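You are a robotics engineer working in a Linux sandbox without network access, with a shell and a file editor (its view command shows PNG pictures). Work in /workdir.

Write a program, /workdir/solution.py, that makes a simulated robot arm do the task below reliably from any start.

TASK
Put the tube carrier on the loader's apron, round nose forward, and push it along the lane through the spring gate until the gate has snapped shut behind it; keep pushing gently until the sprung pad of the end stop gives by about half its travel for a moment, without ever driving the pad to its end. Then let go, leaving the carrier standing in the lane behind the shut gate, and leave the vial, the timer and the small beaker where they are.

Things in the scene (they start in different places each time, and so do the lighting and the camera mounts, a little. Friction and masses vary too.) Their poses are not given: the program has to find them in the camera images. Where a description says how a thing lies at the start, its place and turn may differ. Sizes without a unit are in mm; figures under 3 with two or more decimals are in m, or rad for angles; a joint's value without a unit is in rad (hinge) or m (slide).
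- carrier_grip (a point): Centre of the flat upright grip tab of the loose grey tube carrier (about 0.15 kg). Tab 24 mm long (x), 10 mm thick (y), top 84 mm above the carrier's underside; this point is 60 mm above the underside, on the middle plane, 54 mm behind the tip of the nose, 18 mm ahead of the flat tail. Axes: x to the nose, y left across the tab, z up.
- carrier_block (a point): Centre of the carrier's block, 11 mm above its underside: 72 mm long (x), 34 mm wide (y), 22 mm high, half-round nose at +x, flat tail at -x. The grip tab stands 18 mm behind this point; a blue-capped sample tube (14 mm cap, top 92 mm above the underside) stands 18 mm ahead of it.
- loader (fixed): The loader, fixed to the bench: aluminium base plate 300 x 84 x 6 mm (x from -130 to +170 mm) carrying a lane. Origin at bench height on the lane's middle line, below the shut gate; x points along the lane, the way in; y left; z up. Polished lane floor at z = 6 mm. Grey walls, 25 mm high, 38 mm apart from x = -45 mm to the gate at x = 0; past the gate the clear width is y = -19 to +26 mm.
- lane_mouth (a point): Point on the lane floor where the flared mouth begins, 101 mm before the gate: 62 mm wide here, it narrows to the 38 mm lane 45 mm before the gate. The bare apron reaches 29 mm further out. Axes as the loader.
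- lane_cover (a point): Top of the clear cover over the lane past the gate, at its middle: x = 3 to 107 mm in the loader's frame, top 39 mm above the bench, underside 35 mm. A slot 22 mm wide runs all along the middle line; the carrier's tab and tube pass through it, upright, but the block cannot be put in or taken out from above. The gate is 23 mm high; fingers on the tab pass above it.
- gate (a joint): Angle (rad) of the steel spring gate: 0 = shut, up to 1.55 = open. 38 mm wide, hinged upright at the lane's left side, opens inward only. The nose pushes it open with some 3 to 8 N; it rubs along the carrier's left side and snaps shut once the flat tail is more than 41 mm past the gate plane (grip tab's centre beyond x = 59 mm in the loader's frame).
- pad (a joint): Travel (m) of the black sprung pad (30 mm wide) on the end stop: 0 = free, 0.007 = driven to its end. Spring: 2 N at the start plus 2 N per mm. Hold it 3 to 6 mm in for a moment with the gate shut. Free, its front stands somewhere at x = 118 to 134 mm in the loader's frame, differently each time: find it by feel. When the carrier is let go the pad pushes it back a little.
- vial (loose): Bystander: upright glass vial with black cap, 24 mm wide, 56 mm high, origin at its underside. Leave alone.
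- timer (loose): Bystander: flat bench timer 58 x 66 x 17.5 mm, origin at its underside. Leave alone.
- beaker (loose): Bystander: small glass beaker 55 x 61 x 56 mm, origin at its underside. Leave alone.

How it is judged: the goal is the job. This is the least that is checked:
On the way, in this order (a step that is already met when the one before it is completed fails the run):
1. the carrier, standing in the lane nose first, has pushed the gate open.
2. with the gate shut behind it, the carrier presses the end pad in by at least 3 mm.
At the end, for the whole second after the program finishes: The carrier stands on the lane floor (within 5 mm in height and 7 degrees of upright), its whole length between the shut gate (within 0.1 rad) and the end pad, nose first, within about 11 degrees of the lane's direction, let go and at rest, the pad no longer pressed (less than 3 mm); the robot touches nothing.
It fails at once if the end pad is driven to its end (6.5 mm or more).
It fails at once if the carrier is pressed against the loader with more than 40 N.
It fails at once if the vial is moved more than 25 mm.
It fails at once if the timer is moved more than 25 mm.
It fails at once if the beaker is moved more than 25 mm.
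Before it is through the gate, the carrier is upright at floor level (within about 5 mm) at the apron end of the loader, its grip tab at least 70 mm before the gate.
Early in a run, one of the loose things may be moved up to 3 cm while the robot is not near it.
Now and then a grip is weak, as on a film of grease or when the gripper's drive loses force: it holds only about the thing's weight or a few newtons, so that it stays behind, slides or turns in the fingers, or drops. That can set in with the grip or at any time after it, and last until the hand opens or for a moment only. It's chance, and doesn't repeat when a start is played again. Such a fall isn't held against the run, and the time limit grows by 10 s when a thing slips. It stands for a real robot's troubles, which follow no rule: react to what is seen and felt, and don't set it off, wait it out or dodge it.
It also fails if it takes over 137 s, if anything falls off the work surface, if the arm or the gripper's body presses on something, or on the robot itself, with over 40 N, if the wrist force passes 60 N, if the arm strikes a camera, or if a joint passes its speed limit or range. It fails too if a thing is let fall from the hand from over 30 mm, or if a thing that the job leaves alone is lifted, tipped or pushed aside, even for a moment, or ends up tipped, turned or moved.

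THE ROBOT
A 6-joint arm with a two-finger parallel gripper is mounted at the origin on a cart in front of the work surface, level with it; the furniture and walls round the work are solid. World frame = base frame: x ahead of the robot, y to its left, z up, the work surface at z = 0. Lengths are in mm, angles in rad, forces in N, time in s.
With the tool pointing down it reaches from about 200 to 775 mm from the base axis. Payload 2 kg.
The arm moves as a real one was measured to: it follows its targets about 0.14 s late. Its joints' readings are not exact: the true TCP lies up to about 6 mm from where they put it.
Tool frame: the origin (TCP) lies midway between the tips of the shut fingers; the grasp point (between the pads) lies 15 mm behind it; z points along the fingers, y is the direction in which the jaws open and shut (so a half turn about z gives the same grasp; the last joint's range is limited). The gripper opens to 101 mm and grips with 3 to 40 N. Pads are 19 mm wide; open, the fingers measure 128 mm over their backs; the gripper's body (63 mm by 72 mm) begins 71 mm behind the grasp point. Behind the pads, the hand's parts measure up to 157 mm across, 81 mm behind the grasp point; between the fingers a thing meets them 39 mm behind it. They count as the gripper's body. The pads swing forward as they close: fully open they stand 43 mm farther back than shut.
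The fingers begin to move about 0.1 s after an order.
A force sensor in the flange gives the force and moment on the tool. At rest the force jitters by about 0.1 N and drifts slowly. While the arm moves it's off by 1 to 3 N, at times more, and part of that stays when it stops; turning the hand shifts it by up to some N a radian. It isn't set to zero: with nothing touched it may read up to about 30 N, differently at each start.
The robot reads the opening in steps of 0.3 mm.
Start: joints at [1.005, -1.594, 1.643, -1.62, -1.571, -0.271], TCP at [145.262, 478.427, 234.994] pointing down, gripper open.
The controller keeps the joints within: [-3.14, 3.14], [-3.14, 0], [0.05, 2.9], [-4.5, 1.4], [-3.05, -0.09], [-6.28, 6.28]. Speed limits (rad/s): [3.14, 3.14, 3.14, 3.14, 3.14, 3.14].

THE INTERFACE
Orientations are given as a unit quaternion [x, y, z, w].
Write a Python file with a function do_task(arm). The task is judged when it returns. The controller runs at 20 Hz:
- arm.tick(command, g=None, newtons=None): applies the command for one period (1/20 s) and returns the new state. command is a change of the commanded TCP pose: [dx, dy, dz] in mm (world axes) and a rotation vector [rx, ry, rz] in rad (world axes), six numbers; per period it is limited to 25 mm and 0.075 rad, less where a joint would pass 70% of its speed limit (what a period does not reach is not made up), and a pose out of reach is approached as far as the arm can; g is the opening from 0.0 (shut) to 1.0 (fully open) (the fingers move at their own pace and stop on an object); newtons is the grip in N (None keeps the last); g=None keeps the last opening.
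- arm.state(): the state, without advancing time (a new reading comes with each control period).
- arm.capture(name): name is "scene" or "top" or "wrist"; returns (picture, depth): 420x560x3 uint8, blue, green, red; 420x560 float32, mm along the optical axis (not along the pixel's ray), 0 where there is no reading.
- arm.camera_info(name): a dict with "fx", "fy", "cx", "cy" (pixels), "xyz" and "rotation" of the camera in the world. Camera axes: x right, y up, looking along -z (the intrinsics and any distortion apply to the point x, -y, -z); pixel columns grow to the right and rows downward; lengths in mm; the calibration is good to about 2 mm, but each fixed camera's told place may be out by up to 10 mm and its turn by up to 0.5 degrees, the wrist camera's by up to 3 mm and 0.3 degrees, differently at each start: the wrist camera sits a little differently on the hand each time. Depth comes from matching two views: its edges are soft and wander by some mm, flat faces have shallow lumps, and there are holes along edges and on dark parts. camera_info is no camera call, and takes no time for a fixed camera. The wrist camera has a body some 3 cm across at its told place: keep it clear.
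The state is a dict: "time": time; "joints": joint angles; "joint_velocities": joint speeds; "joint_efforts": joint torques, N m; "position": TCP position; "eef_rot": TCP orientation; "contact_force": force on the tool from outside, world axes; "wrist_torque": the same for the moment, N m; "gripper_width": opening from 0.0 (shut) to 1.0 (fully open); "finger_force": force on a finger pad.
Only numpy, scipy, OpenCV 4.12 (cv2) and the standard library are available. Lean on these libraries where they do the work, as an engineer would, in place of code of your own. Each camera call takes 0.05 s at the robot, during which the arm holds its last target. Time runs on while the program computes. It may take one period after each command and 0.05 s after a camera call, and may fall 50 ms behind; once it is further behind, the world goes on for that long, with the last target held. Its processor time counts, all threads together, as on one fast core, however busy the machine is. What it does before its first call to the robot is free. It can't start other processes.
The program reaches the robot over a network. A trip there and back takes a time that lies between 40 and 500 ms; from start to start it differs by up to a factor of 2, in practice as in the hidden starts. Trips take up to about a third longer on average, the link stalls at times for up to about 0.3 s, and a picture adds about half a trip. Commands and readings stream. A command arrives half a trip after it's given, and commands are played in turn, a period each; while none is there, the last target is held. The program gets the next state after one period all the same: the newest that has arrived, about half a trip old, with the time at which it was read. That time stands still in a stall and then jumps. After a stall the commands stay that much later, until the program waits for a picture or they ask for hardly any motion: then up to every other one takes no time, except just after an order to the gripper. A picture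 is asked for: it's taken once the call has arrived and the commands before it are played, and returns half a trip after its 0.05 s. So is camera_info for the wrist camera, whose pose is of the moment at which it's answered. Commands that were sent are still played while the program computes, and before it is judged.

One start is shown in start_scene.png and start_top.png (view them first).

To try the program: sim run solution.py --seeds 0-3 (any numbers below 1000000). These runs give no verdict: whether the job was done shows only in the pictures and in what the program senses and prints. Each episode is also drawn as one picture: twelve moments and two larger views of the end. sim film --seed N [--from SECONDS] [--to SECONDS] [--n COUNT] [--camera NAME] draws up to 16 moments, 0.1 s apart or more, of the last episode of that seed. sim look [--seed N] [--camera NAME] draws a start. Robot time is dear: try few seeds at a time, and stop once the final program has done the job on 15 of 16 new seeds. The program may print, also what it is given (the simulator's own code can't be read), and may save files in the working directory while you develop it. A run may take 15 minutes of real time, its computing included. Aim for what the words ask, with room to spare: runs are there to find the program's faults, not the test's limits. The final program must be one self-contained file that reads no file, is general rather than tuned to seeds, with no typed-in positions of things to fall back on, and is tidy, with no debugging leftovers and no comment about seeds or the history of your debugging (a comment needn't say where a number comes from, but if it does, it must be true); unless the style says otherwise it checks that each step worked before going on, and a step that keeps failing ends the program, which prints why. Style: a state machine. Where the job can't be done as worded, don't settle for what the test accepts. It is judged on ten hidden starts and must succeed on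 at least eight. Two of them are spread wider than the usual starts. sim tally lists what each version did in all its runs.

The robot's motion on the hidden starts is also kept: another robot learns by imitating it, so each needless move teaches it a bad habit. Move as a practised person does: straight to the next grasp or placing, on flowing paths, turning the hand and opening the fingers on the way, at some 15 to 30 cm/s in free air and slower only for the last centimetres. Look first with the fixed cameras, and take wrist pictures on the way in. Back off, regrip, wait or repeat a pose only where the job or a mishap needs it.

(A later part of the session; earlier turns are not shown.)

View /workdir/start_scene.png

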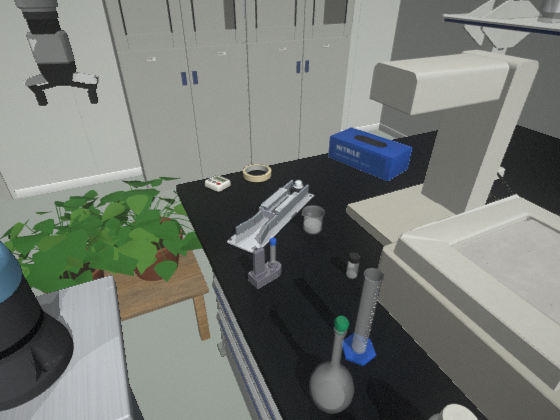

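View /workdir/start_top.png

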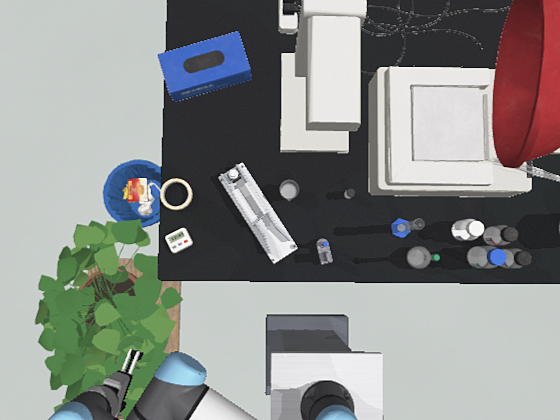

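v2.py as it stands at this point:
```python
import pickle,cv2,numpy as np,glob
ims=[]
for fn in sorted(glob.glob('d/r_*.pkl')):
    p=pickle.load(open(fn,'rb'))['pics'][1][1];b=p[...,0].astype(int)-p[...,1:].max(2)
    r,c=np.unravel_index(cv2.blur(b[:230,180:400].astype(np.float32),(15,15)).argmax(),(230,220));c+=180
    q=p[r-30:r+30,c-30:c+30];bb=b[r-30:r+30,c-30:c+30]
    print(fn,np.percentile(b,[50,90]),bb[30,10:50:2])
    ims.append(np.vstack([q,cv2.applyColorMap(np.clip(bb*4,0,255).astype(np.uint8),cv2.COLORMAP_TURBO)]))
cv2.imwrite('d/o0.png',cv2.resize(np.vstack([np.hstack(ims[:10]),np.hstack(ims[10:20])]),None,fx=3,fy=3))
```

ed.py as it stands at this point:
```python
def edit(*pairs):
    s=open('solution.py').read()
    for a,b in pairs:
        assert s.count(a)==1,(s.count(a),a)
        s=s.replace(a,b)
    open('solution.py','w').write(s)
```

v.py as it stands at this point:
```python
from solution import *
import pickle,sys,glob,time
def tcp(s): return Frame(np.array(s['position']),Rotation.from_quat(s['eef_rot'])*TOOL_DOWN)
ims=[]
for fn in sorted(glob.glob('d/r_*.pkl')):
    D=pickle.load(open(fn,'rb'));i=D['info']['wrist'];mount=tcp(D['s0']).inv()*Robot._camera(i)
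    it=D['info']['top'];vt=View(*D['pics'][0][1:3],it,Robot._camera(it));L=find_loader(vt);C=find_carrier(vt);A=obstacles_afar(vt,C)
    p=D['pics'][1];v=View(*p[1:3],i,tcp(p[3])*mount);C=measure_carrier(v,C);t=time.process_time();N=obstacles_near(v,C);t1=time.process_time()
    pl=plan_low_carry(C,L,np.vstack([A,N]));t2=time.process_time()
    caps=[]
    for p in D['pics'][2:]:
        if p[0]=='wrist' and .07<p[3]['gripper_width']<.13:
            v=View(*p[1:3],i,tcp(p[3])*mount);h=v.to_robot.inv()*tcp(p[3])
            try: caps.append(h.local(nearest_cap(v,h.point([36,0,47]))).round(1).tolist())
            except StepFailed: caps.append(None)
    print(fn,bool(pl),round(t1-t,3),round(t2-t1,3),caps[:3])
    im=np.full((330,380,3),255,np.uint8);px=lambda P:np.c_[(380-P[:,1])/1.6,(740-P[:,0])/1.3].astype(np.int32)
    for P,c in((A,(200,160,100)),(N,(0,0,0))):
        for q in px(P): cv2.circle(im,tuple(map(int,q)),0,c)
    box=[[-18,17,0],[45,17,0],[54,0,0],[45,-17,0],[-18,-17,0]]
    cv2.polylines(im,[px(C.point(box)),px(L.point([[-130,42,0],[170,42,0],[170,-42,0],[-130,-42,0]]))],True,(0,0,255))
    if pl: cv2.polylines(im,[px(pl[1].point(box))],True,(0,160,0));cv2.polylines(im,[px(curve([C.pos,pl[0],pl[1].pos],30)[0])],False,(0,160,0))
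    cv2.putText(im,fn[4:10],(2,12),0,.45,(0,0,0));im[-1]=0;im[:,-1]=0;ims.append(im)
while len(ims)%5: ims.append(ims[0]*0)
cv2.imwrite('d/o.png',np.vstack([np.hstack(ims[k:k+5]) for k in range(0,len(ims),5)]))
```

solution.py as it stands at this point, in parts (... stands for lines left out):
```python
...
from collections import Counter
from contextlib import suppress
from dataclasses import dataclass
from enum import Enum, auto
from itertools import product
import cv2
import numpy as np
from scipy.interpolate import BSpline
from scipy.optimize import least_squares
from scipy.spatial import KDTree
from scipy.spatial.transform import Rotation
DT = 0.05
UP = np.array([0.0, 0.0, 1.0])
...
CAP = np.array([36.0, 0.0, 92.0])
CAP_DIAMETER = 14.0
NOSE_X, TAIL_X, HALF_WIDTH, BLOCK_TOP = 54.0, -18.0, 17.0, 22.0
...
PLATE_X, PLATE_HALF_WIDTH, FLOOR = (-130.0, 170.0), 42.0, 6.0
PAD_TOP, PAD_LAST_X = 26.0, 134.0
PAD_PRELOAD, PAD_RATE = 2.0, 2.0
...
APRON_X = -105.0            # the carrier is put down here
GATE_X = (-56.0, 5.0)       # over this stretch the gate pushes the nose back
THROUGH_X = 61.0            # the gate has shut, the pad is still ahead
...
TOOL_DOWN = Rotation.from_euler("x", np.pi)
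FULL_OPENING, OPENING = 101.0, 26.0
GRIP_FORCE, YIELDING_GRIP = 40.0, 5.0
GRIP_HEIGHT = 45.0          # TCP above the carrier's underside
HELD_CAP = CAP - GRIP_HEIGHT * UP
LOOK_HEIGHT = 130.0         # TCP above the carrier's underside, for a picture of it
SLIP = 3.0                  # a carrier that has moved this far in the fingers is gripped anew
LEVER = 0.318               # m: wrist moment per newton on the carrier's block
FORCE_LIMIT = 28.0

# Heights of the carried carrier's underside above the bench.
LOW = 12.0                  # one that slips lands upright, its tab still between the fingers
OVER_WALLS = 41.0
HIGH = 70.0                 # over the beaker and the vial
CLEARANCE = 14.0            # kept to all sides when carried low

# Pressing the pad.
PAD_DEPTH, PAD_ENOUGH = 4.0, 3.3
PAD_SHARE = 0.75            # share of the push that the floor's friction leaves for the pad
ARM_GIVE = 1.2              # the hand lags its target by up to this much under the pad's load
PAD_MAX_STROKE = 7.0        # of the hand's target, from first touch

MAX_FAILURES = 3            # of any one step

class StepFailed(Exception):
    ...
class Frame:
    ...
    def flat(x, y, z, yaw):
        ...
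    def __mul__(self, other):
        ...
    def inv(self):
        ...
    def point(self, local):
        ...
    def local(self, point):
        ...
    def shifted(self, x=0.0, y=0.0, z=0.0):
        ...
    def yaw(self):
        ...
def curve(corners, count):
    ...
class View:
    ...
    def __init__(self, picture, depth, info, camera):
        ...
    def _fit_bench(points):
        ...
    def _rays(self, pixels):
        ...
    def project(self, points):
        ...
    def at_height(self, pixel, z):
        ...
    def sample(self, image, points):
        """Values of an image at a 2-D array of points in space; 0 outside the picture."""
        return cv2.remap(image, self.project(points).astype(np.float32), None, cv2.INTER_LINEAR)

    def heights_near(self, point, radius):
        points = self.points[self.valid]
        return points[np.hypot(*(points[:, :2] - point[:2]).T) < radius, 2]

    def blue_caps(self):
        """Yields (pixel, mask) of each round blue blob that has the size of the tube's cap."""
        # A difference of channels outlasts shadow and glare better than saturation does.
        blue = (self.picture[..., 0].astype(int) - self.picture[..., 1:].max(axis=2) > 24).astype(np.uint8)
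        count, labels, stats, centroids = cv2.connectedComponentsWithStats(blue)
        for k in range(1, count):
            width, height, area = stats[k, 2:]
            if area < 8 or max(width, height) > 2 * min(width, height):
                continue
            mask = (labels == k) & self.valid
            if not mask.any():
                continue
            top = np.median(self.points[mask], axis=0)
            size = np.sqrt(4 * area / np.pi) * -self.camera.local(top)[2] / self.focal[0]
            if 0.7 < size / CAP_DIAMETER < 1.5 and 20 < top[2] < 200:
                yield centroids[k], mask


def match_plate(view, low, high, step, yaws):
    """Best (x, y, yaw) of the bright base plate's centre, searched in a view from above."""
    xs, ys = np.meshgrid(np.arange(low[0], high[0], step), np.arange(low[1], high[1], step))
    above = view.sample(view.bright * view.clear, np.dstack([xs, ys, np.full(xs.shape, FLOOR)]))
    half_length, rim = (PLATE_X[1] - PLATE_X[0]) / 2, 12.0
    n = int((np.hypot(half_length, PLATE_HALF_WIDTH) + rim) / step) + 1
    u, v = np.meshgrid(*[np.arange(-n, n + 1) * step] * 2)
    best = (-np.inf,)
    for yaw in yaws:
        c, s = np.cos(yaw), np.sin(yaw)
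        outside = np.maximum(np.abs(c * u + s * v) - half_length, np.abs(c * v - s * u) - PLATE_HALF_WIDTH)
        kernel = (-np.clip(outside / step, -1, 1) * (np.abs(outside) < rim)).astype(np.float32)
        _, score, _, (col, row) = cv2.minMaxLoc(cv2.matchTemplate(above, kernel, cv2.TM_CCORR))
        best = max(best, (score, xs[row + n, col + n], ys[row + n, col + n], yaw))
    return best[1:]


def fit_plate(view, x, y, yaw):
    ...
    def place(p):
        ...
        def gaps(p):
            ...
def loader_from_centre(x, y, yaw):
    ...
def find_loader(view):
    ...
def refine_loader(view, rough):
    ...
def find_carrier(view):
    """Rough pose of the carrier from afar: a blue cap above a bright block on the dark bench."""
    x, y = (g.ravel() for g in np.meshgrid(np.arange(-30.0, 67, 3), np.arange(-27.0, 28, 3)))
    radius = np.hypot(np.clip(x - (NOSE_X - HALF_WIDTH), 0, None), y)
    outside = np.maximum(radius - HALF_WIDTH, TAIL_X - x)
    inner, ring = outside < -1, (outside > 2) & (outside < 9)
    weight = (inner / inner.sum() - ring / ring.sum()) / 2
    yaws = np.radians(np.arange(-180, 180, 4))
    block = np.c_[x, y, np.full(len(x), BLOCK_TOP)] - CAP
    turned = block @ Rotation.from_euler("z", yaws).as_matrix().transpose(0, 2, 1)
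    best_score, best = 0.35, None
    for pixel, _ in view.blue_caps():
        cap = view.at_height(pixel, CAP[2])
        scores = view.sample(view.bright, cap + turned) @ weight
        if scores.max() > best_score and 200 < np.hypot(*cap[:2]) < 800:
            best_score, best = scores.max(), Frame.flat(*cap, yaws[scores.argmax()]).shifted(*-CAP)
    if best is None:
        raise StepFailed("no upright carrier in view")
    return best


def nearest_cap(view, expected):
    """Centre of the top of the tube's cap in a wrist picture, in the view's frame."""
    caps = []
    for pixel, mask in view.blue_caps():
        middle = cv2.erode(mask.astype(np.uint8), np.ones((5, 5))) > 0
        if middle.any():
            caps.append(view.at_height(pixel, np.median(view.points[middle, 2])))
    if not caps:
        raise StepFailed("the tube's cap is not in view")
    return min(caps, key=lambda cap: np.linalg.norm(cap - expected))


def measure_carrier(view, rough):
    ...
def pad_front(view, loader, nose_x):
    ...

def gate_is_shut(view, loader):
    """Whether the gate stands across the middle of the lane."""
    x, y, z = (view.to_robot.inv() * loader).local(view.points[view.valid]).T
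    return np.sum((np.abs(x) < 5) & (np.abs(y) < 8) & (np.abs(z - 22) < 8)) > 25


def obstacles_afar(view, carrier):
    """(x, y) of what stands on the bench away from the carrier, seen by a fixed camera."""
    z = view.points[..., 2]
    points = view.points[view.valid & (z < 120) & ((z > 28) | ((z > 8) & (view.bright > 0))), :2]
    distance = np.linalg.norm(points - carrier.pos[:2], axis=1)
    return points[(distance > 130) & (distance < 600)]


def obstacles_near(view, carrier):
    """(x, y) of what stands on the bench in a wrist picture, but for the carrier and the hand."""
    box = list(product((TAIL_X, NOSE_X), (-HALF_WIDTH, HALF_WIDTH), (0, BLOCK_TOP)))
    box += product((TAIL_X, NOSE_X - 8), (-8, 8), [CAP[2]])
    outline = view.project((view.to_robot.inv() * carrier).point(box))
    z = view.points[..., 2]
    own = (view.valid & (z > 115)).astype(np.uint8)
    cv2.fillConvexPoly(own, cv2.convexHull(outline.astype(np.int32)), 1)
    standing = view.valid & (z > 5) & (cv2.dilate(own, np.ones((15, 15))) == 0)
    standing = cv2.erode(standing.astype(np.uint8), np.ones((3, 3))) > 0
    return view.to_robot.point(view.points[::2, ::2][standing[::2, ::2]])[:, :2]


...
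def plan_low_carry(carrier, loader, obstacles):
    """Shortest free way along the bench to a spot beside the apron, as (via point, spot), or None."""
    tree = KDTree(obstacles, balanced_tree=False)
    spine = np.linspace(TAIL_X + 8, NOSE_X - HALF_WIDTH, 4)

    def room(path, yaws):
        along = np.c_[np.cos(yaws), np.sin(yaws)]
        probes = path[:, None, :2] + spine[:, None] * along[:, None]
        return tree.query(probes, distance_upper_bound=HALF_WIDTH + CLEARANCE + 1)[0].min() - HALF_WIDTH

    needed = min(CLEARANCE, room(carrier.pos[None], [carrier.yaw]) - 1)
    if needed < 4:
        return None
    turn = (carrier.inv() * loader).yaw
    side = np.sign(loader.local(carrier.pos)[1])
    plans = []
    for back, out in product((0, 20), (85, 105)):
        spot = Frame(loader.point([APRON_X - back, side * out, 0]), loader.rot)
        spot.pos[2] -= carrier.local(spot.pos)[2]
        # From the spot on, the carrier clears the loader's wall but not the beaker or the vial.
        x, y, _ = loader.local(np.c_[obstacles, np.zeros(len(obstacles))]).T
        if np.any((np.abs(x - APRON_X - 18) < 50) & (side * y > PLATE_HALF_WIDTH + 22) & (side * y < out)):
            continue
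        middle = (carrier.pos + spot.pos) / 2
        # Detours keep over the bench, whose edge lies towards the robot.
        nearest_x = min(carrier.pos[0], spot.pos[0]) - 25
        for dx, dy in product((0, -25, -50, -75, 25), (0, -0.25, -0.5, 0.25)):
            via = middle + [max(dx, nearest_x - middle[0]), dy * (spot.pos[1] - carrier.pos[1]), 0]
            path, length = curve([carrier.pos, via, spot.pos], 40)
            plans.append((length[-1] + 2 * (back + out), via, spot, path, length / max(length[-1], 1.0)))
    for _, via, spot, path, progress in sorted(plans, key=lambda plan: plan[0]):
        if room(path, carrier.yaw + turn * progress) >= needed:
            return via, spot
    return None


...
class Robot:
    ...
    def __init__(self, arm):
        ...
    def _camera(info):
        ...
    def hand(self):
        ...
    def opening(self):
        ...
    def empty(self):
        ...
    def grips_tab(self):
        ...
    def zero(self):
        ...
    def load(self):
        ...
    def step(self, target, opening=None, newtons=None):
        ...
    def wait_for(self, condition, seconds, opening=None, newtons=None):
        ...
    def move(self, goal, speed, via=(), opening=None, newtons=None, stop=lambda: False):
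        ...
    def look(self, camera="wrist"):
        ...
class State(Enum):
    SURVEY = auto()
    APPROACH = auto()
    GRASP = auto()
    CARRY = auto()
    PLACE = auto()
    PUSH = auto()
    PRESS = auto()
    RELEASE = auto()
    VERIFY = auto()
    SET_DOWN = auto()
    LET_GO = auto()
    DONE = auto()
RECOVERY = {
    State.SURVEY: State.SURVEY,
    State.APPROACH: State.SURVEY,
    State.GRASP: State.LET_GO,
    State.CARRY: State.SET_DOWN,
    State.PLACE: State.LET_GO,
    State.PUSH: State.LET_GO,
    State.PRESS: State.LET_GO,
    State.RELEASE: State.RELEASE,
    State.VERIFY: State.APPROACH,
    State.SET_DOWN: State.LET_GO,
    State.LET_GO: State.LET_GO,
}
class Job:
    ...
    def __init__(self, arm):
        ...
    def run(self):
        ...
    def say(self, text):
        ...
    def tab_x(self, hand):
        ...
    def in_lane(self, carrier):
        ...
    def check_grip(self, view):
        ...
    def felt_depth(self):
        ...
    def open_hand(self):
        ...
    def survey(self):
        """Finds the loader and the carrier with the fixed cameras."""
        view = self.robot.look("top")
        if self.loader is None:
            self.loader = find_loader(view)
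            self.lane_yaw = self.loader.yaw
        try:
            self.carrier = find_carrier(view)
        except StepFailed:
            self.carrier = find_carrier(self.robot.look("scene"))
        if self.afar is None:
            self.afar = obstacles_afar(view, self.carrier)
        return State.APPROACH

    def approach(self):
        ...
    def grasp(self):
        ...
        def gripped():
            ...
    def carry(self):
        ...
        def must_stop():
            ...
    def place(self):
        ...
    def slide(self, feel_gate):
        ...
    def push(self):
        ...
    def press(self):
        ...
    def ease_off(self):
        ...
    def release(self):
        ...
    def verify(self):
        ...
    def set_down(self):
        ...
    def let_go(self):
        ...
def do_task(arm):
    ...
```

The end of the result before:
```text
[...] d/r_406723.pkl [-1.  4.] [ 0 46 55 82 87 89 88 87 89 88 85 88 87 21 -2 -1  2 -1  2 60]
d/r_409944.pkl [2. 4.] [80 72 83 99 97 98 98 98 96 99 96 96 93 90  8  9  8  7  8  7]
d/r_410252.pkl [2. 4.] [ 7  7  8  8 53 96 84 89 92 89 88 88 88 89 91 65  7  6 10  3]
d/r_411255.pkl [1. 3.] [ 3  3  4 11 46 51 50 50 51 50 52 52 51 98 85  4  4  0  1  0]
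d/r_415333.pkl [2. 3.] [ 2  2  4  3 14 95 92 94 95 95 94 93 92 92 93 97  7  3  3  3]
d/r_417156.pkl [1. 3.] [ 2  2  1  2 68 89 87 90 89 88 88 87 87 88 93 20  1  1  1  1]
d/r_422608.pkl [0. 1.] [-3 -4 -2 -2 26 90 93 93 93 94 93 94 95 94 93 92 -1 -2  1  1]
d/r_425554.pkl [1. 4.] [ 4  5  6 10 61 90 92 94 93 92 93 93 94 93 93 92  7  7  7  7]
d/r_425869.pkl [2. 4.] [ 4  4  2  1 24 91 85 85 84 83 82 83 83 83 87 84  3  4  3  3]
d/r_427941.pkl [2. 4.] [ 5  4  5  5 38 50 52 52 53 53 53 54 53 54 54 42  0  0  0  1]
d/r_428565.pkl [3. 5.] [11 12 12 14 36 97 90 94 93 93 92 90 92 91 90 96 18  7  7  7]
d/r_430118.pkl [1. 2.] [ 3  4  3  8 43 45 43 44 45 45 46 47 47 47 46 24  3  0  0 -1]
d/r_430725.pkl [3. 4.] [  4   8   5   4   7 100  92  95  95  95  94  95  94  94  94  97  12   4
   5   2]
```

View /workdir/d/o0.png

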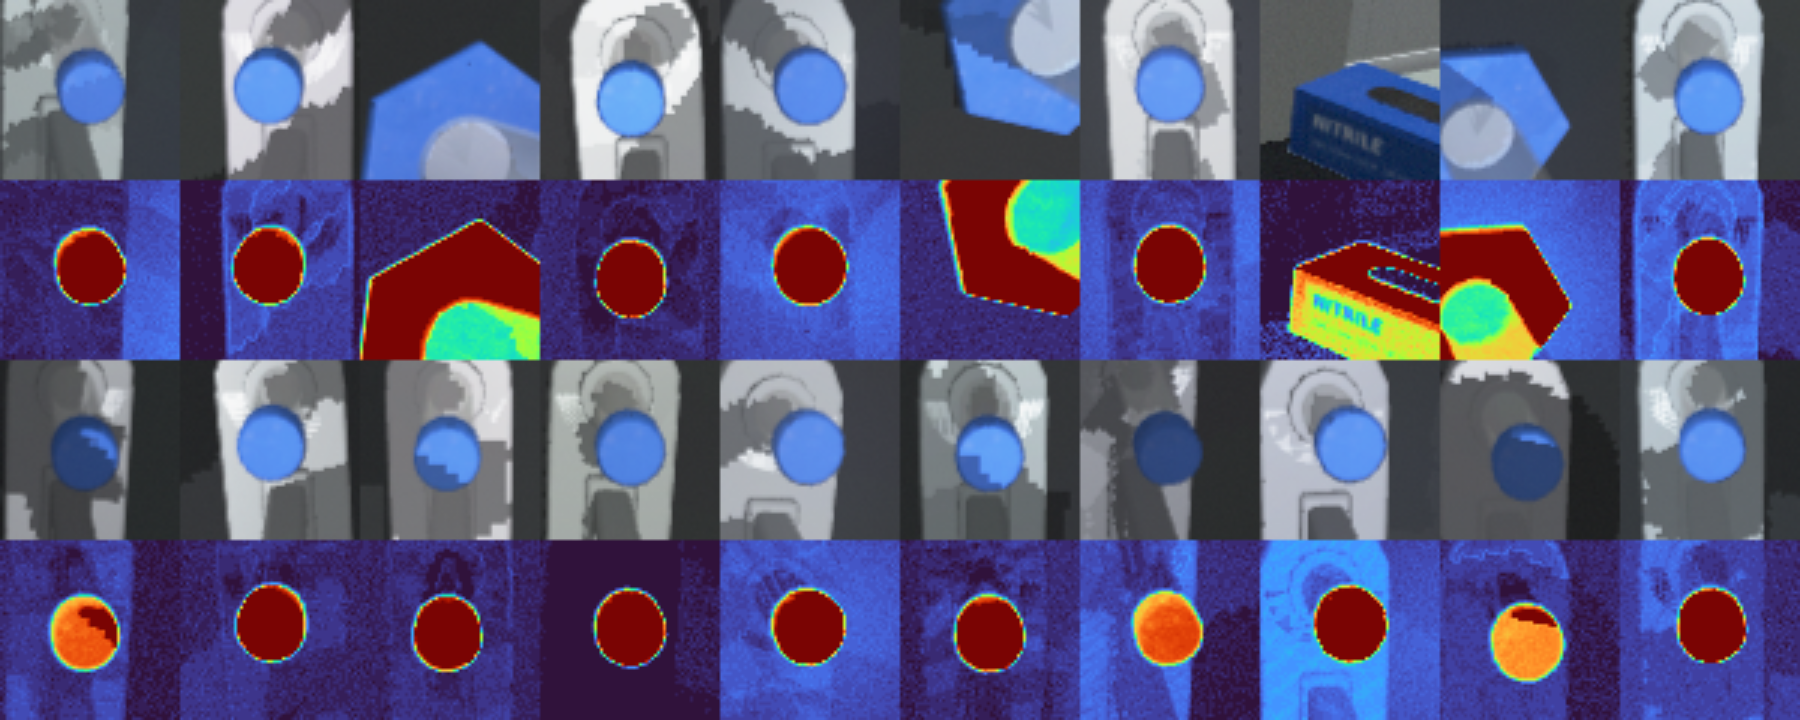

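```bash
cd /workdir; sed -i 's/max(axis=2) > 24/max(axis=2) > 27/' solution.py; sed -i "s/p=D\['pics'\]\[1\];v=View/p=[q for q in D['pics'] if q[0]=='wrist'][0];v=View/" v.py; python3 v.py; cat > v2.py <<'E'
from solution import *
import pickle,glob
ims=[]
for fn in sorted(glob.glob('d/r_*.pkl')):
    D=pickle.load(open(fn,'rb'));it=D['info']['top'];v=View(*D['pics'][0][1:3],it,Robot._camera(it));C=find_carrier(v)
    c,r=v.project(C.point([18,0,22])).astype(int);ims.append(np.vstack([v.picture[r-25:r+25,c-25:c+25],cv2.cvtColor(((v.bright[r-25:r+25,c-25:c+25]+1)*127).astype(np.uint8),8)]))
    o=[]
    for px,m in v.blue_caps():
        top=np.median(v.points[m],0);o.append((top.round().tolist(),round(float(np.sqrt(4*m.sum()/np.pi)*-v.camera.local(top)[2]/v.focal[0]/14),2)))
    print(fn,o,round(np.degrees(C.yaw)))
cv2.imwrite('d/o0.png',cv2.resize(np.vstack([np.hstack(ims[:10]),np.hstack(ims[10:20])]),None,fx=3.5,fy=3.5))
E
python3 v2.py
```

View /workdir/d/o.png

View /workdir/d/o0.png

```text
d/r_398761.pkl True 0.001 0.008 []
d/r_399859.pkl True 0.001 0.009 []
d/r_402977.pkl True 0.001 0.008 [[36.7, 0.5, 46.8], [36.7, 0.5, 46.7], [36.8, 0.5, 46.7]]
d/r_403024.pkl True 0.001 0.009 [[36.6, 2.0, 46.8], [36.6, 2.1, 46.7], [36.7, 2.0, 46.5]]
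d/r_403400.pkl True 0.001 0.012 [[35.7, 0.5, 46.1], [35.6, 0.4, 46.1]]
d/r_404241.pkl True 0.001 0.008 [[36.1, 0.4, 46.6], [36.1, 0.4, 46.6], [36.1, 0.4, 46.3]]
d/r_404374.pkl True 0.001 0.007 [[36.3, 0.1, 46.0], [36.3, 0.0, 46.1], [36.4, 0.0, 45.7]]
d/r_406723.pkl True 0.001 0.008 [[36.0, 1.2, 46.8], [36.0, 1.2, 46.8], [36.0, 1.2, 46.6]]
d/r_409944.pkl True 0.001 0.01 [[36.9, 3.4, 46.8], [36.8, 3.4, 46.7], [36.8, 3.4, 46.6]]
d/r_410252.pkl True 0.001 0.009 [[36.6, 0.3, 46.6], [36.6, 0.3, 46.6], [36.6, 0.3, 46.4]]
d/r_411255.pkl True 0.001 0.01 []
d/r_415333.pkl True 0.001 0.01 [[38.6, 0.7, 38.4], [32.7, 0.7, 47.6], [37.5, 0.8, 47.0]]
d/r_417156.pkl True 0.001 0.008 [[36.4, 2.7, 47.1], [37.6, 2.9, 46.6], [37.6, 2.9, 46.5]]
d/r_422608.pkl True 0.001 0.01 []
d/r_425554.pkl True 0.001 0.01 [[36.6, 2.8, 46.1], [36.6, 2.8, 46.1], [36.6, 2.7, 46.1]]
d/r_425869.pkl True 0.001 0.009 [[36.2, 1.9, 47.0], [36.1, 1.9, 46.9], [36.2, 1.8, 46.8]]
d/r_427941.pkl True 0.001 0.01 [[35.3, -0.1, 46.4], [35.3, -0.1, 46.3], [35.3, -0.1, 46.1]]
d/r_428565.pkl True 0.001 0.008 [[36.8, 1.0, 46.0], [36.9, 1.0, 46.0], [36.8, 1.0, 45.6]]
d/r_430118.pkl True 0.001 0.01 [[36.6, 0.9, 47.1], [36.5, 0.9, 47.1], [36.6, 0.9, 47.0]]
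d/r_430725.pkl True 0.001 0.009 [[36.2, 0.3, 46.7], [36.3, 0.3, 46.8], [36.2, 0.3, 46.6]]
d/r_398761.pkl [([526.0, -101.0, 51.0], 1.07)] 24
d/r_399859.pkl [([528.0, -72.0, 51.0], 0.85)] 28
d/r_402977.pkl [([475.0, -136.0, 57.0], 0.88)] 16
d/r_403024.pkl [([483.0, -14.0, 55.0], 1.15)] -8
d/r_403400.pkl [([616.0, 21.0, 48.0], 0.63)] -20
d/r_404241.pkl [([515.0, -129.0, 56.0], 1.02)] -8
d/r_404374.pkl [([494.0, -61.0, 55.0], 0.39)] -20
d/r_406723.pkl [([452.0, 53.0, 38.0], 0.23)] 12
d/r_409944.pkl [([544.0, -103.0, 39.0], 0.32)] 36
d/r_410252.pkl [([491.0, -67.0, 42.0], 0.4)] 36
d/r_411255.pkl [([525.0, 10.0, 52.0], 1.09)] 8
d/r_415333.pkl [([568.0, -11.0, 42.0], 0.56)] -16
d/r_417156.pkl [([506.0, -48.0, 54.0], 0.94)] 0
d/r_422608.pkl [([889.0, 379.0, 22.0], 0.77), ([548.0, -90.0, 55.0], 0.92)] 20
d/r_425554.pkl [([526.0, 9.0, 52.0], 0.84)] 16
d/r_425869.pkl [([522.0, -61.0, 59.0], 0.8)] -4
d/r_427941.pkl [([539.0, 62.0, 56.0], 0.63)] 32
d/r_428565.pkl [([486.0, -109.0, 56.0], 1.12)] 12
d/r_430118.pkl [([563.0, 16.0, 54.0], 1.17)] 12
d/r_430725.pkl [([545.0, 30.0, 52.0], 1.16)] -24
```

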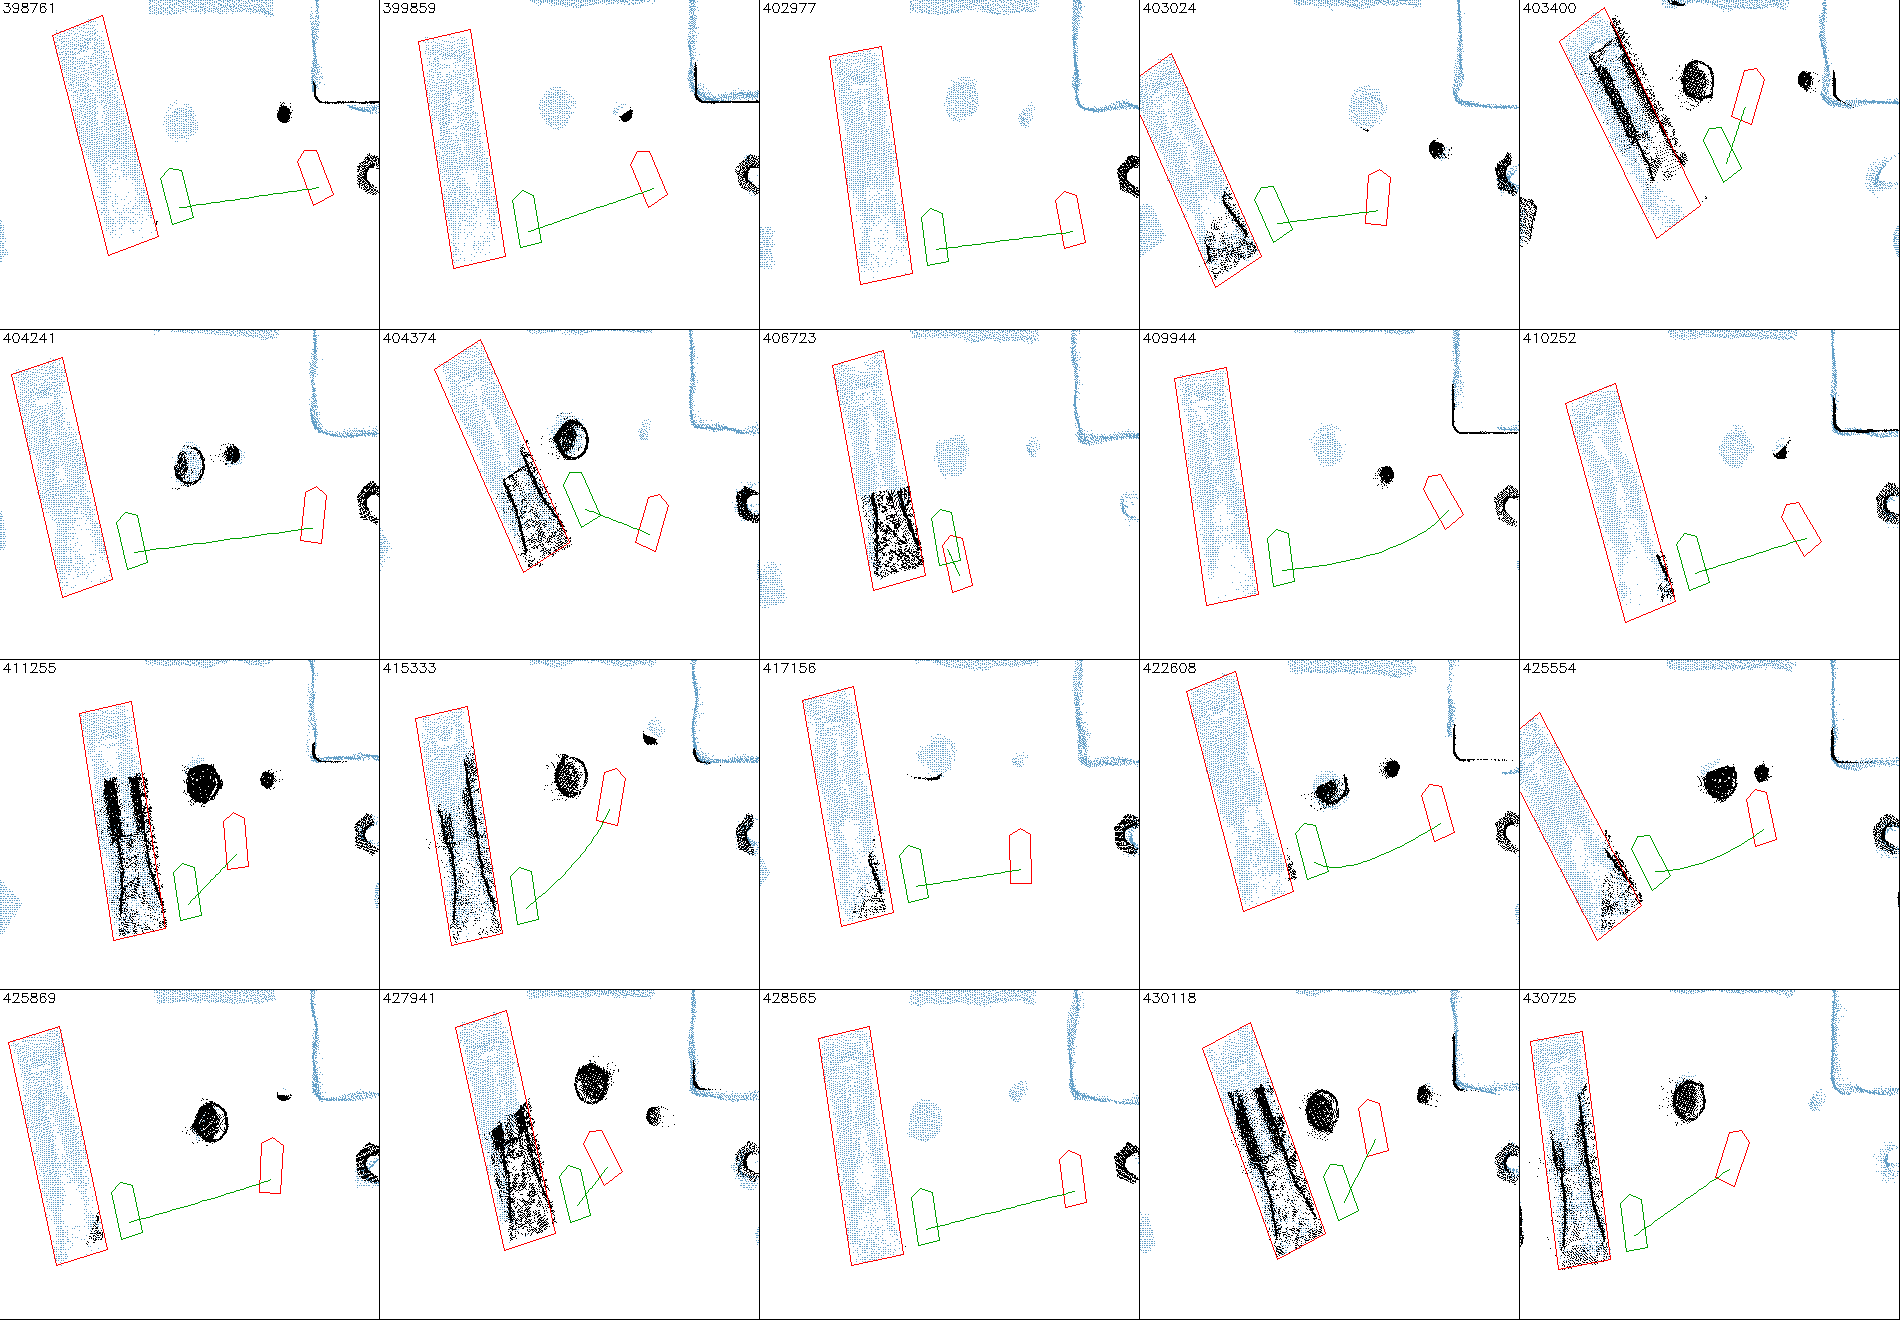

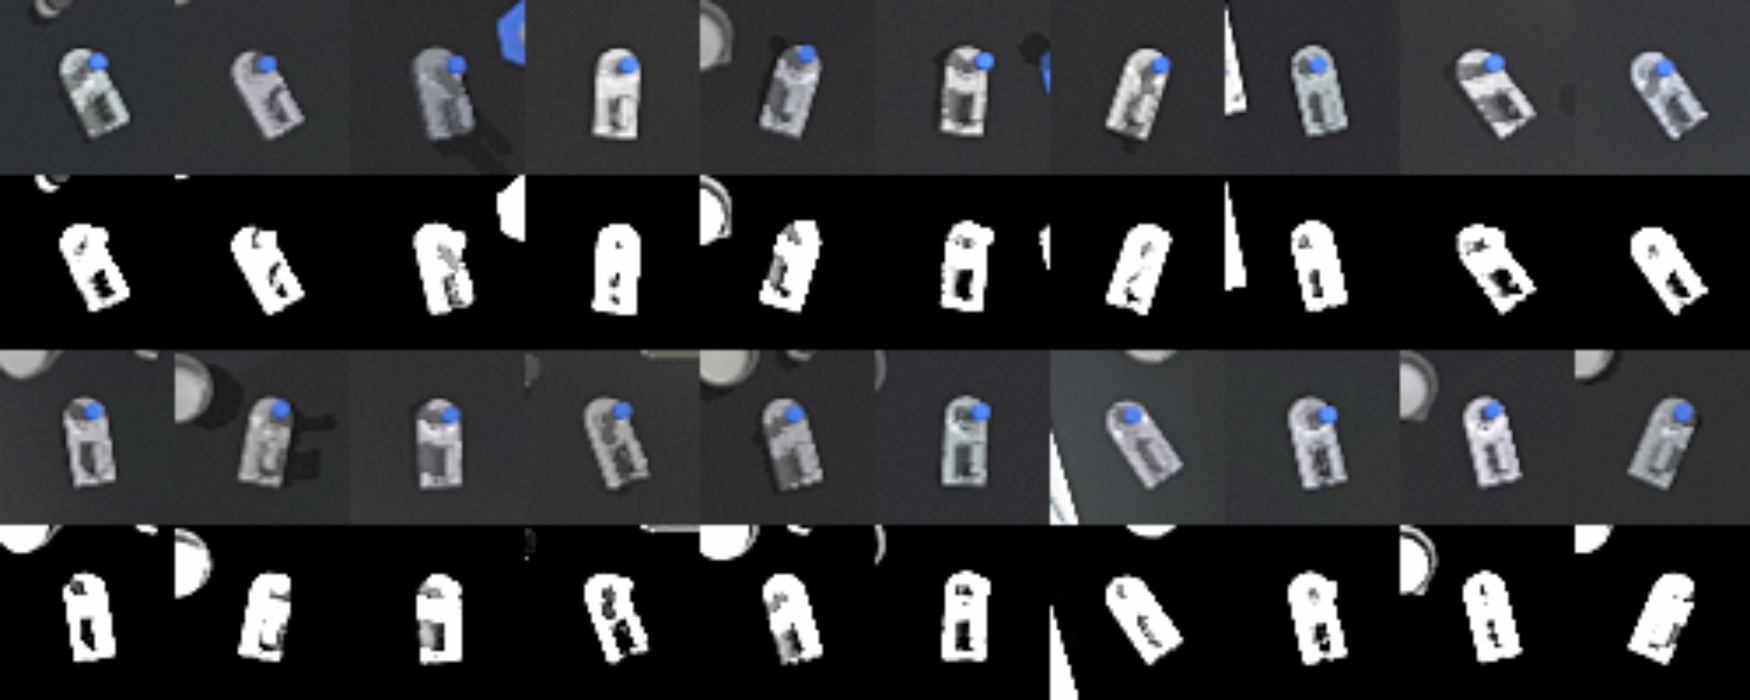

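```bash
cd /workdir; python3 - <<'E'
from ed import edit
s=open('solution.py').read()
def between(a,b): i=s.index(a); return s[i:s.index(b,i)]
edit((between("    def blue_caps","def match_plate"),'''    def blue_blobs(self):
        """Yields (centre pixel, mask) of each roundish blue blob."""
        # A difference of channels outlasts shadow and glare better than saturation does.
        blue = self.picture[..., 0].astype(int) - self.picture[..., 1:].max(axis=2) > 27
        count, labels, stats, centroids = cv2.connectedComponentsWithStats(blue.astype(np.uint8))
        for k in range(1, count):
            width, height, area = stats[k, 2:]
            if area >= 8 and max(width, height) <= 2 * min(width, height):
                yield centroids[k], labels == k

    def is_cap_sized(self, mask, point):
        diameter = np.sqrt(4 * mask.sum() / np.pi) * -self.camera.local(point)[2] / self.focal[0]
        return 0.7 < diameter / CAP_DIAMETER < 1.6


'''),
('''    for pixel, _ in view.blue_caps():
        cap = view.at_height(pixel, CAP[2])
        scores = view.sample(view.bright, cap + turned) @ weight
        if scores.max() > best_score and 200 < np.hypot(*cap[:2]) < 800:
''','''    for pixel, mask in view.blue_blobs():
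        cap = view.at_height(pixel, CAP[2])
        if not (view.is_cap_sized(mask, cap) and 200 < np.hypot(*cap[:2]) < 800):
            continue
        scores = view.sample(view.bright, cap + turned) @ weight
        if scores.max() > best_score:
'''),
(between("    for pixel, mask in view.blue_caps():\n        middle","    if not caps"),'''    for pixel, mask in view.blue_blobs():
        middle = (cv2.erode(mask.astype(np.uint8), np.ones((5, 5))) > 0) & view.valid
        if middle.any():
            cap = view.at_height(pixel, np.median(view.points[middle, 2]))
            if view.is_cap_sized(mask, cap) and np.linalg.norm(cap - expected) < 150:
                caps.append(cap)
'''),
(between("def obstacles_afar","def obstacles_near"),'''def obstacles_afar(view, carrier, loader):
    """(x, y) to keep clear of away from the carrier, from a fixed camera.

    Loose things there may yet be moved, so all but the loader count as larger than they are.
    """
    z = view.points[..., 2]
    points = view.points[view.valid & (z < 120) & ((z > 28) | ((z > 8) & (view.bright > 0)))]
    distance = np.linalg.norm(points[:, :2] - carrier.pos[:2], axis=1)
    x, y, _ = loader.local(points).T
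    on_loader = (x > PLATE_X[0] - 20) & (x < PLATE_X[1] + 20) & (np.abs(y) < PLATE_HALF_WIDTH + 20)
    others = np.unique(np.round(points[(distance > 130) & (distance < 600) & ~on_loader, :2] / 6), axis=0) * 6
    angles = np.arange(8) * np.pi / 4
    grown = others[:, None] + MAY_MOVE * np.c_[np.cos(angles), np.sin(angles)]
    plate = list(product(np.linspace(*PLATE_X, 40), np.linspace(-1, 1, 11) * PLATE_HALF_WIDTH, [0]))
    return np.vstack([others, grown.reshape(-1, 2), loader.point(plate)[:, :2]])


'''),
("obstacles_afar(view, self.carrier)","obstacles_afar(view, self.carrier, self.loader)"),
("product((0, 20), (85, 105))","product((0, 25), (85, 105))"),
("\n# Pressing the pad.","MAY_MOVE = 30.0             # how far a loose thing may be moved while the hand is away from it\n\n# Pressing the pad."),
)
E
sed -i 's/obstacles_afar(vt,C)/obstacles_afar(vt,C,L)/' v.py; python3 v.py | cut -c1-70
```

View /workdir/d/o.png

```text
d/r_398761.pkl True 0.001 0.012 []
d/r_399859.pkl True 0.001 0.012 []
d/r_402977.pkl True 0.001 0.012 [[36.7, 0.5, 46.7], [36.7, 0.5, 46.7],
d/r_403024.pkl True 0.001 0.011 [[36.6, 2.0, 46.8], [36.6, 2.1, 46.7],
d/r_403400.pkl True 0.001 0.017 [[35.7, 0.5, 46.1], [35.6, 0.4, 46.1]]
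d/r_404241.pkl True 0.001 0.016 [[36.1, 0.4, 46.6], [36.1, 0.4, 46.6],
d/r_404374.pkl False 0.001 0.008 [[36.3, 0.1, 46.0], [36.3, 0.0, 46.0]
d/r_406723.pkl True 0.001 0.012 [[36.0, 1.2, 46.8], [36.0, 1.2, 46.7],
d/r_409944.pkl True 0.001 0.013 [[36.8, 3.4, 46.7], [36.8, 3.4, 46.6],
d/r_410252.pkl True 0.001 0.012 [[36.6, 0.3, 46.6], [36.6, 0.3, 46.5],
d/r_411255.pkl True 0.001 0.013 []
d/r_415333.pkl True 0.001 0.014 [[38.6, 0.7, 38.4], [32.7, 0.7, 47.5],
d/r_417156.pkl True 0.001 0.012 [[36.4, 2.7, 47.1], [37.5, 2.9, 46.5],
d/r_422608.pkl False 0.001 0.007 []
d/r_425554.pkl True 0.001 0.014 [[36.6, 2.8, 46.1], [36.6, 2.8, 46.1],
d/r_425869.pkl True 0.001 0.013 [[36.2, 1.9, 47.0], [36.1, 1.9, 46.9],
d/r_427941.pkl True 0.001 0.014 [[35.3, -0.1, 46.3], [35.3, -0.1, 46.3
d/r_428565.pkl True 0.001 0.01 [[36.8, 1.0, 46.0], [36.9, 1.0, 46.0], 
d/r_430118.pkl True 0.001 0.014 [[36.6, 0.9, 47.1], [36.5, 0.9, 47.0],
d/r_430725.pkl True 0.001 0.013 [[36.2, 0.3, 46.6], [36.3, 0.3, 46.8],
```

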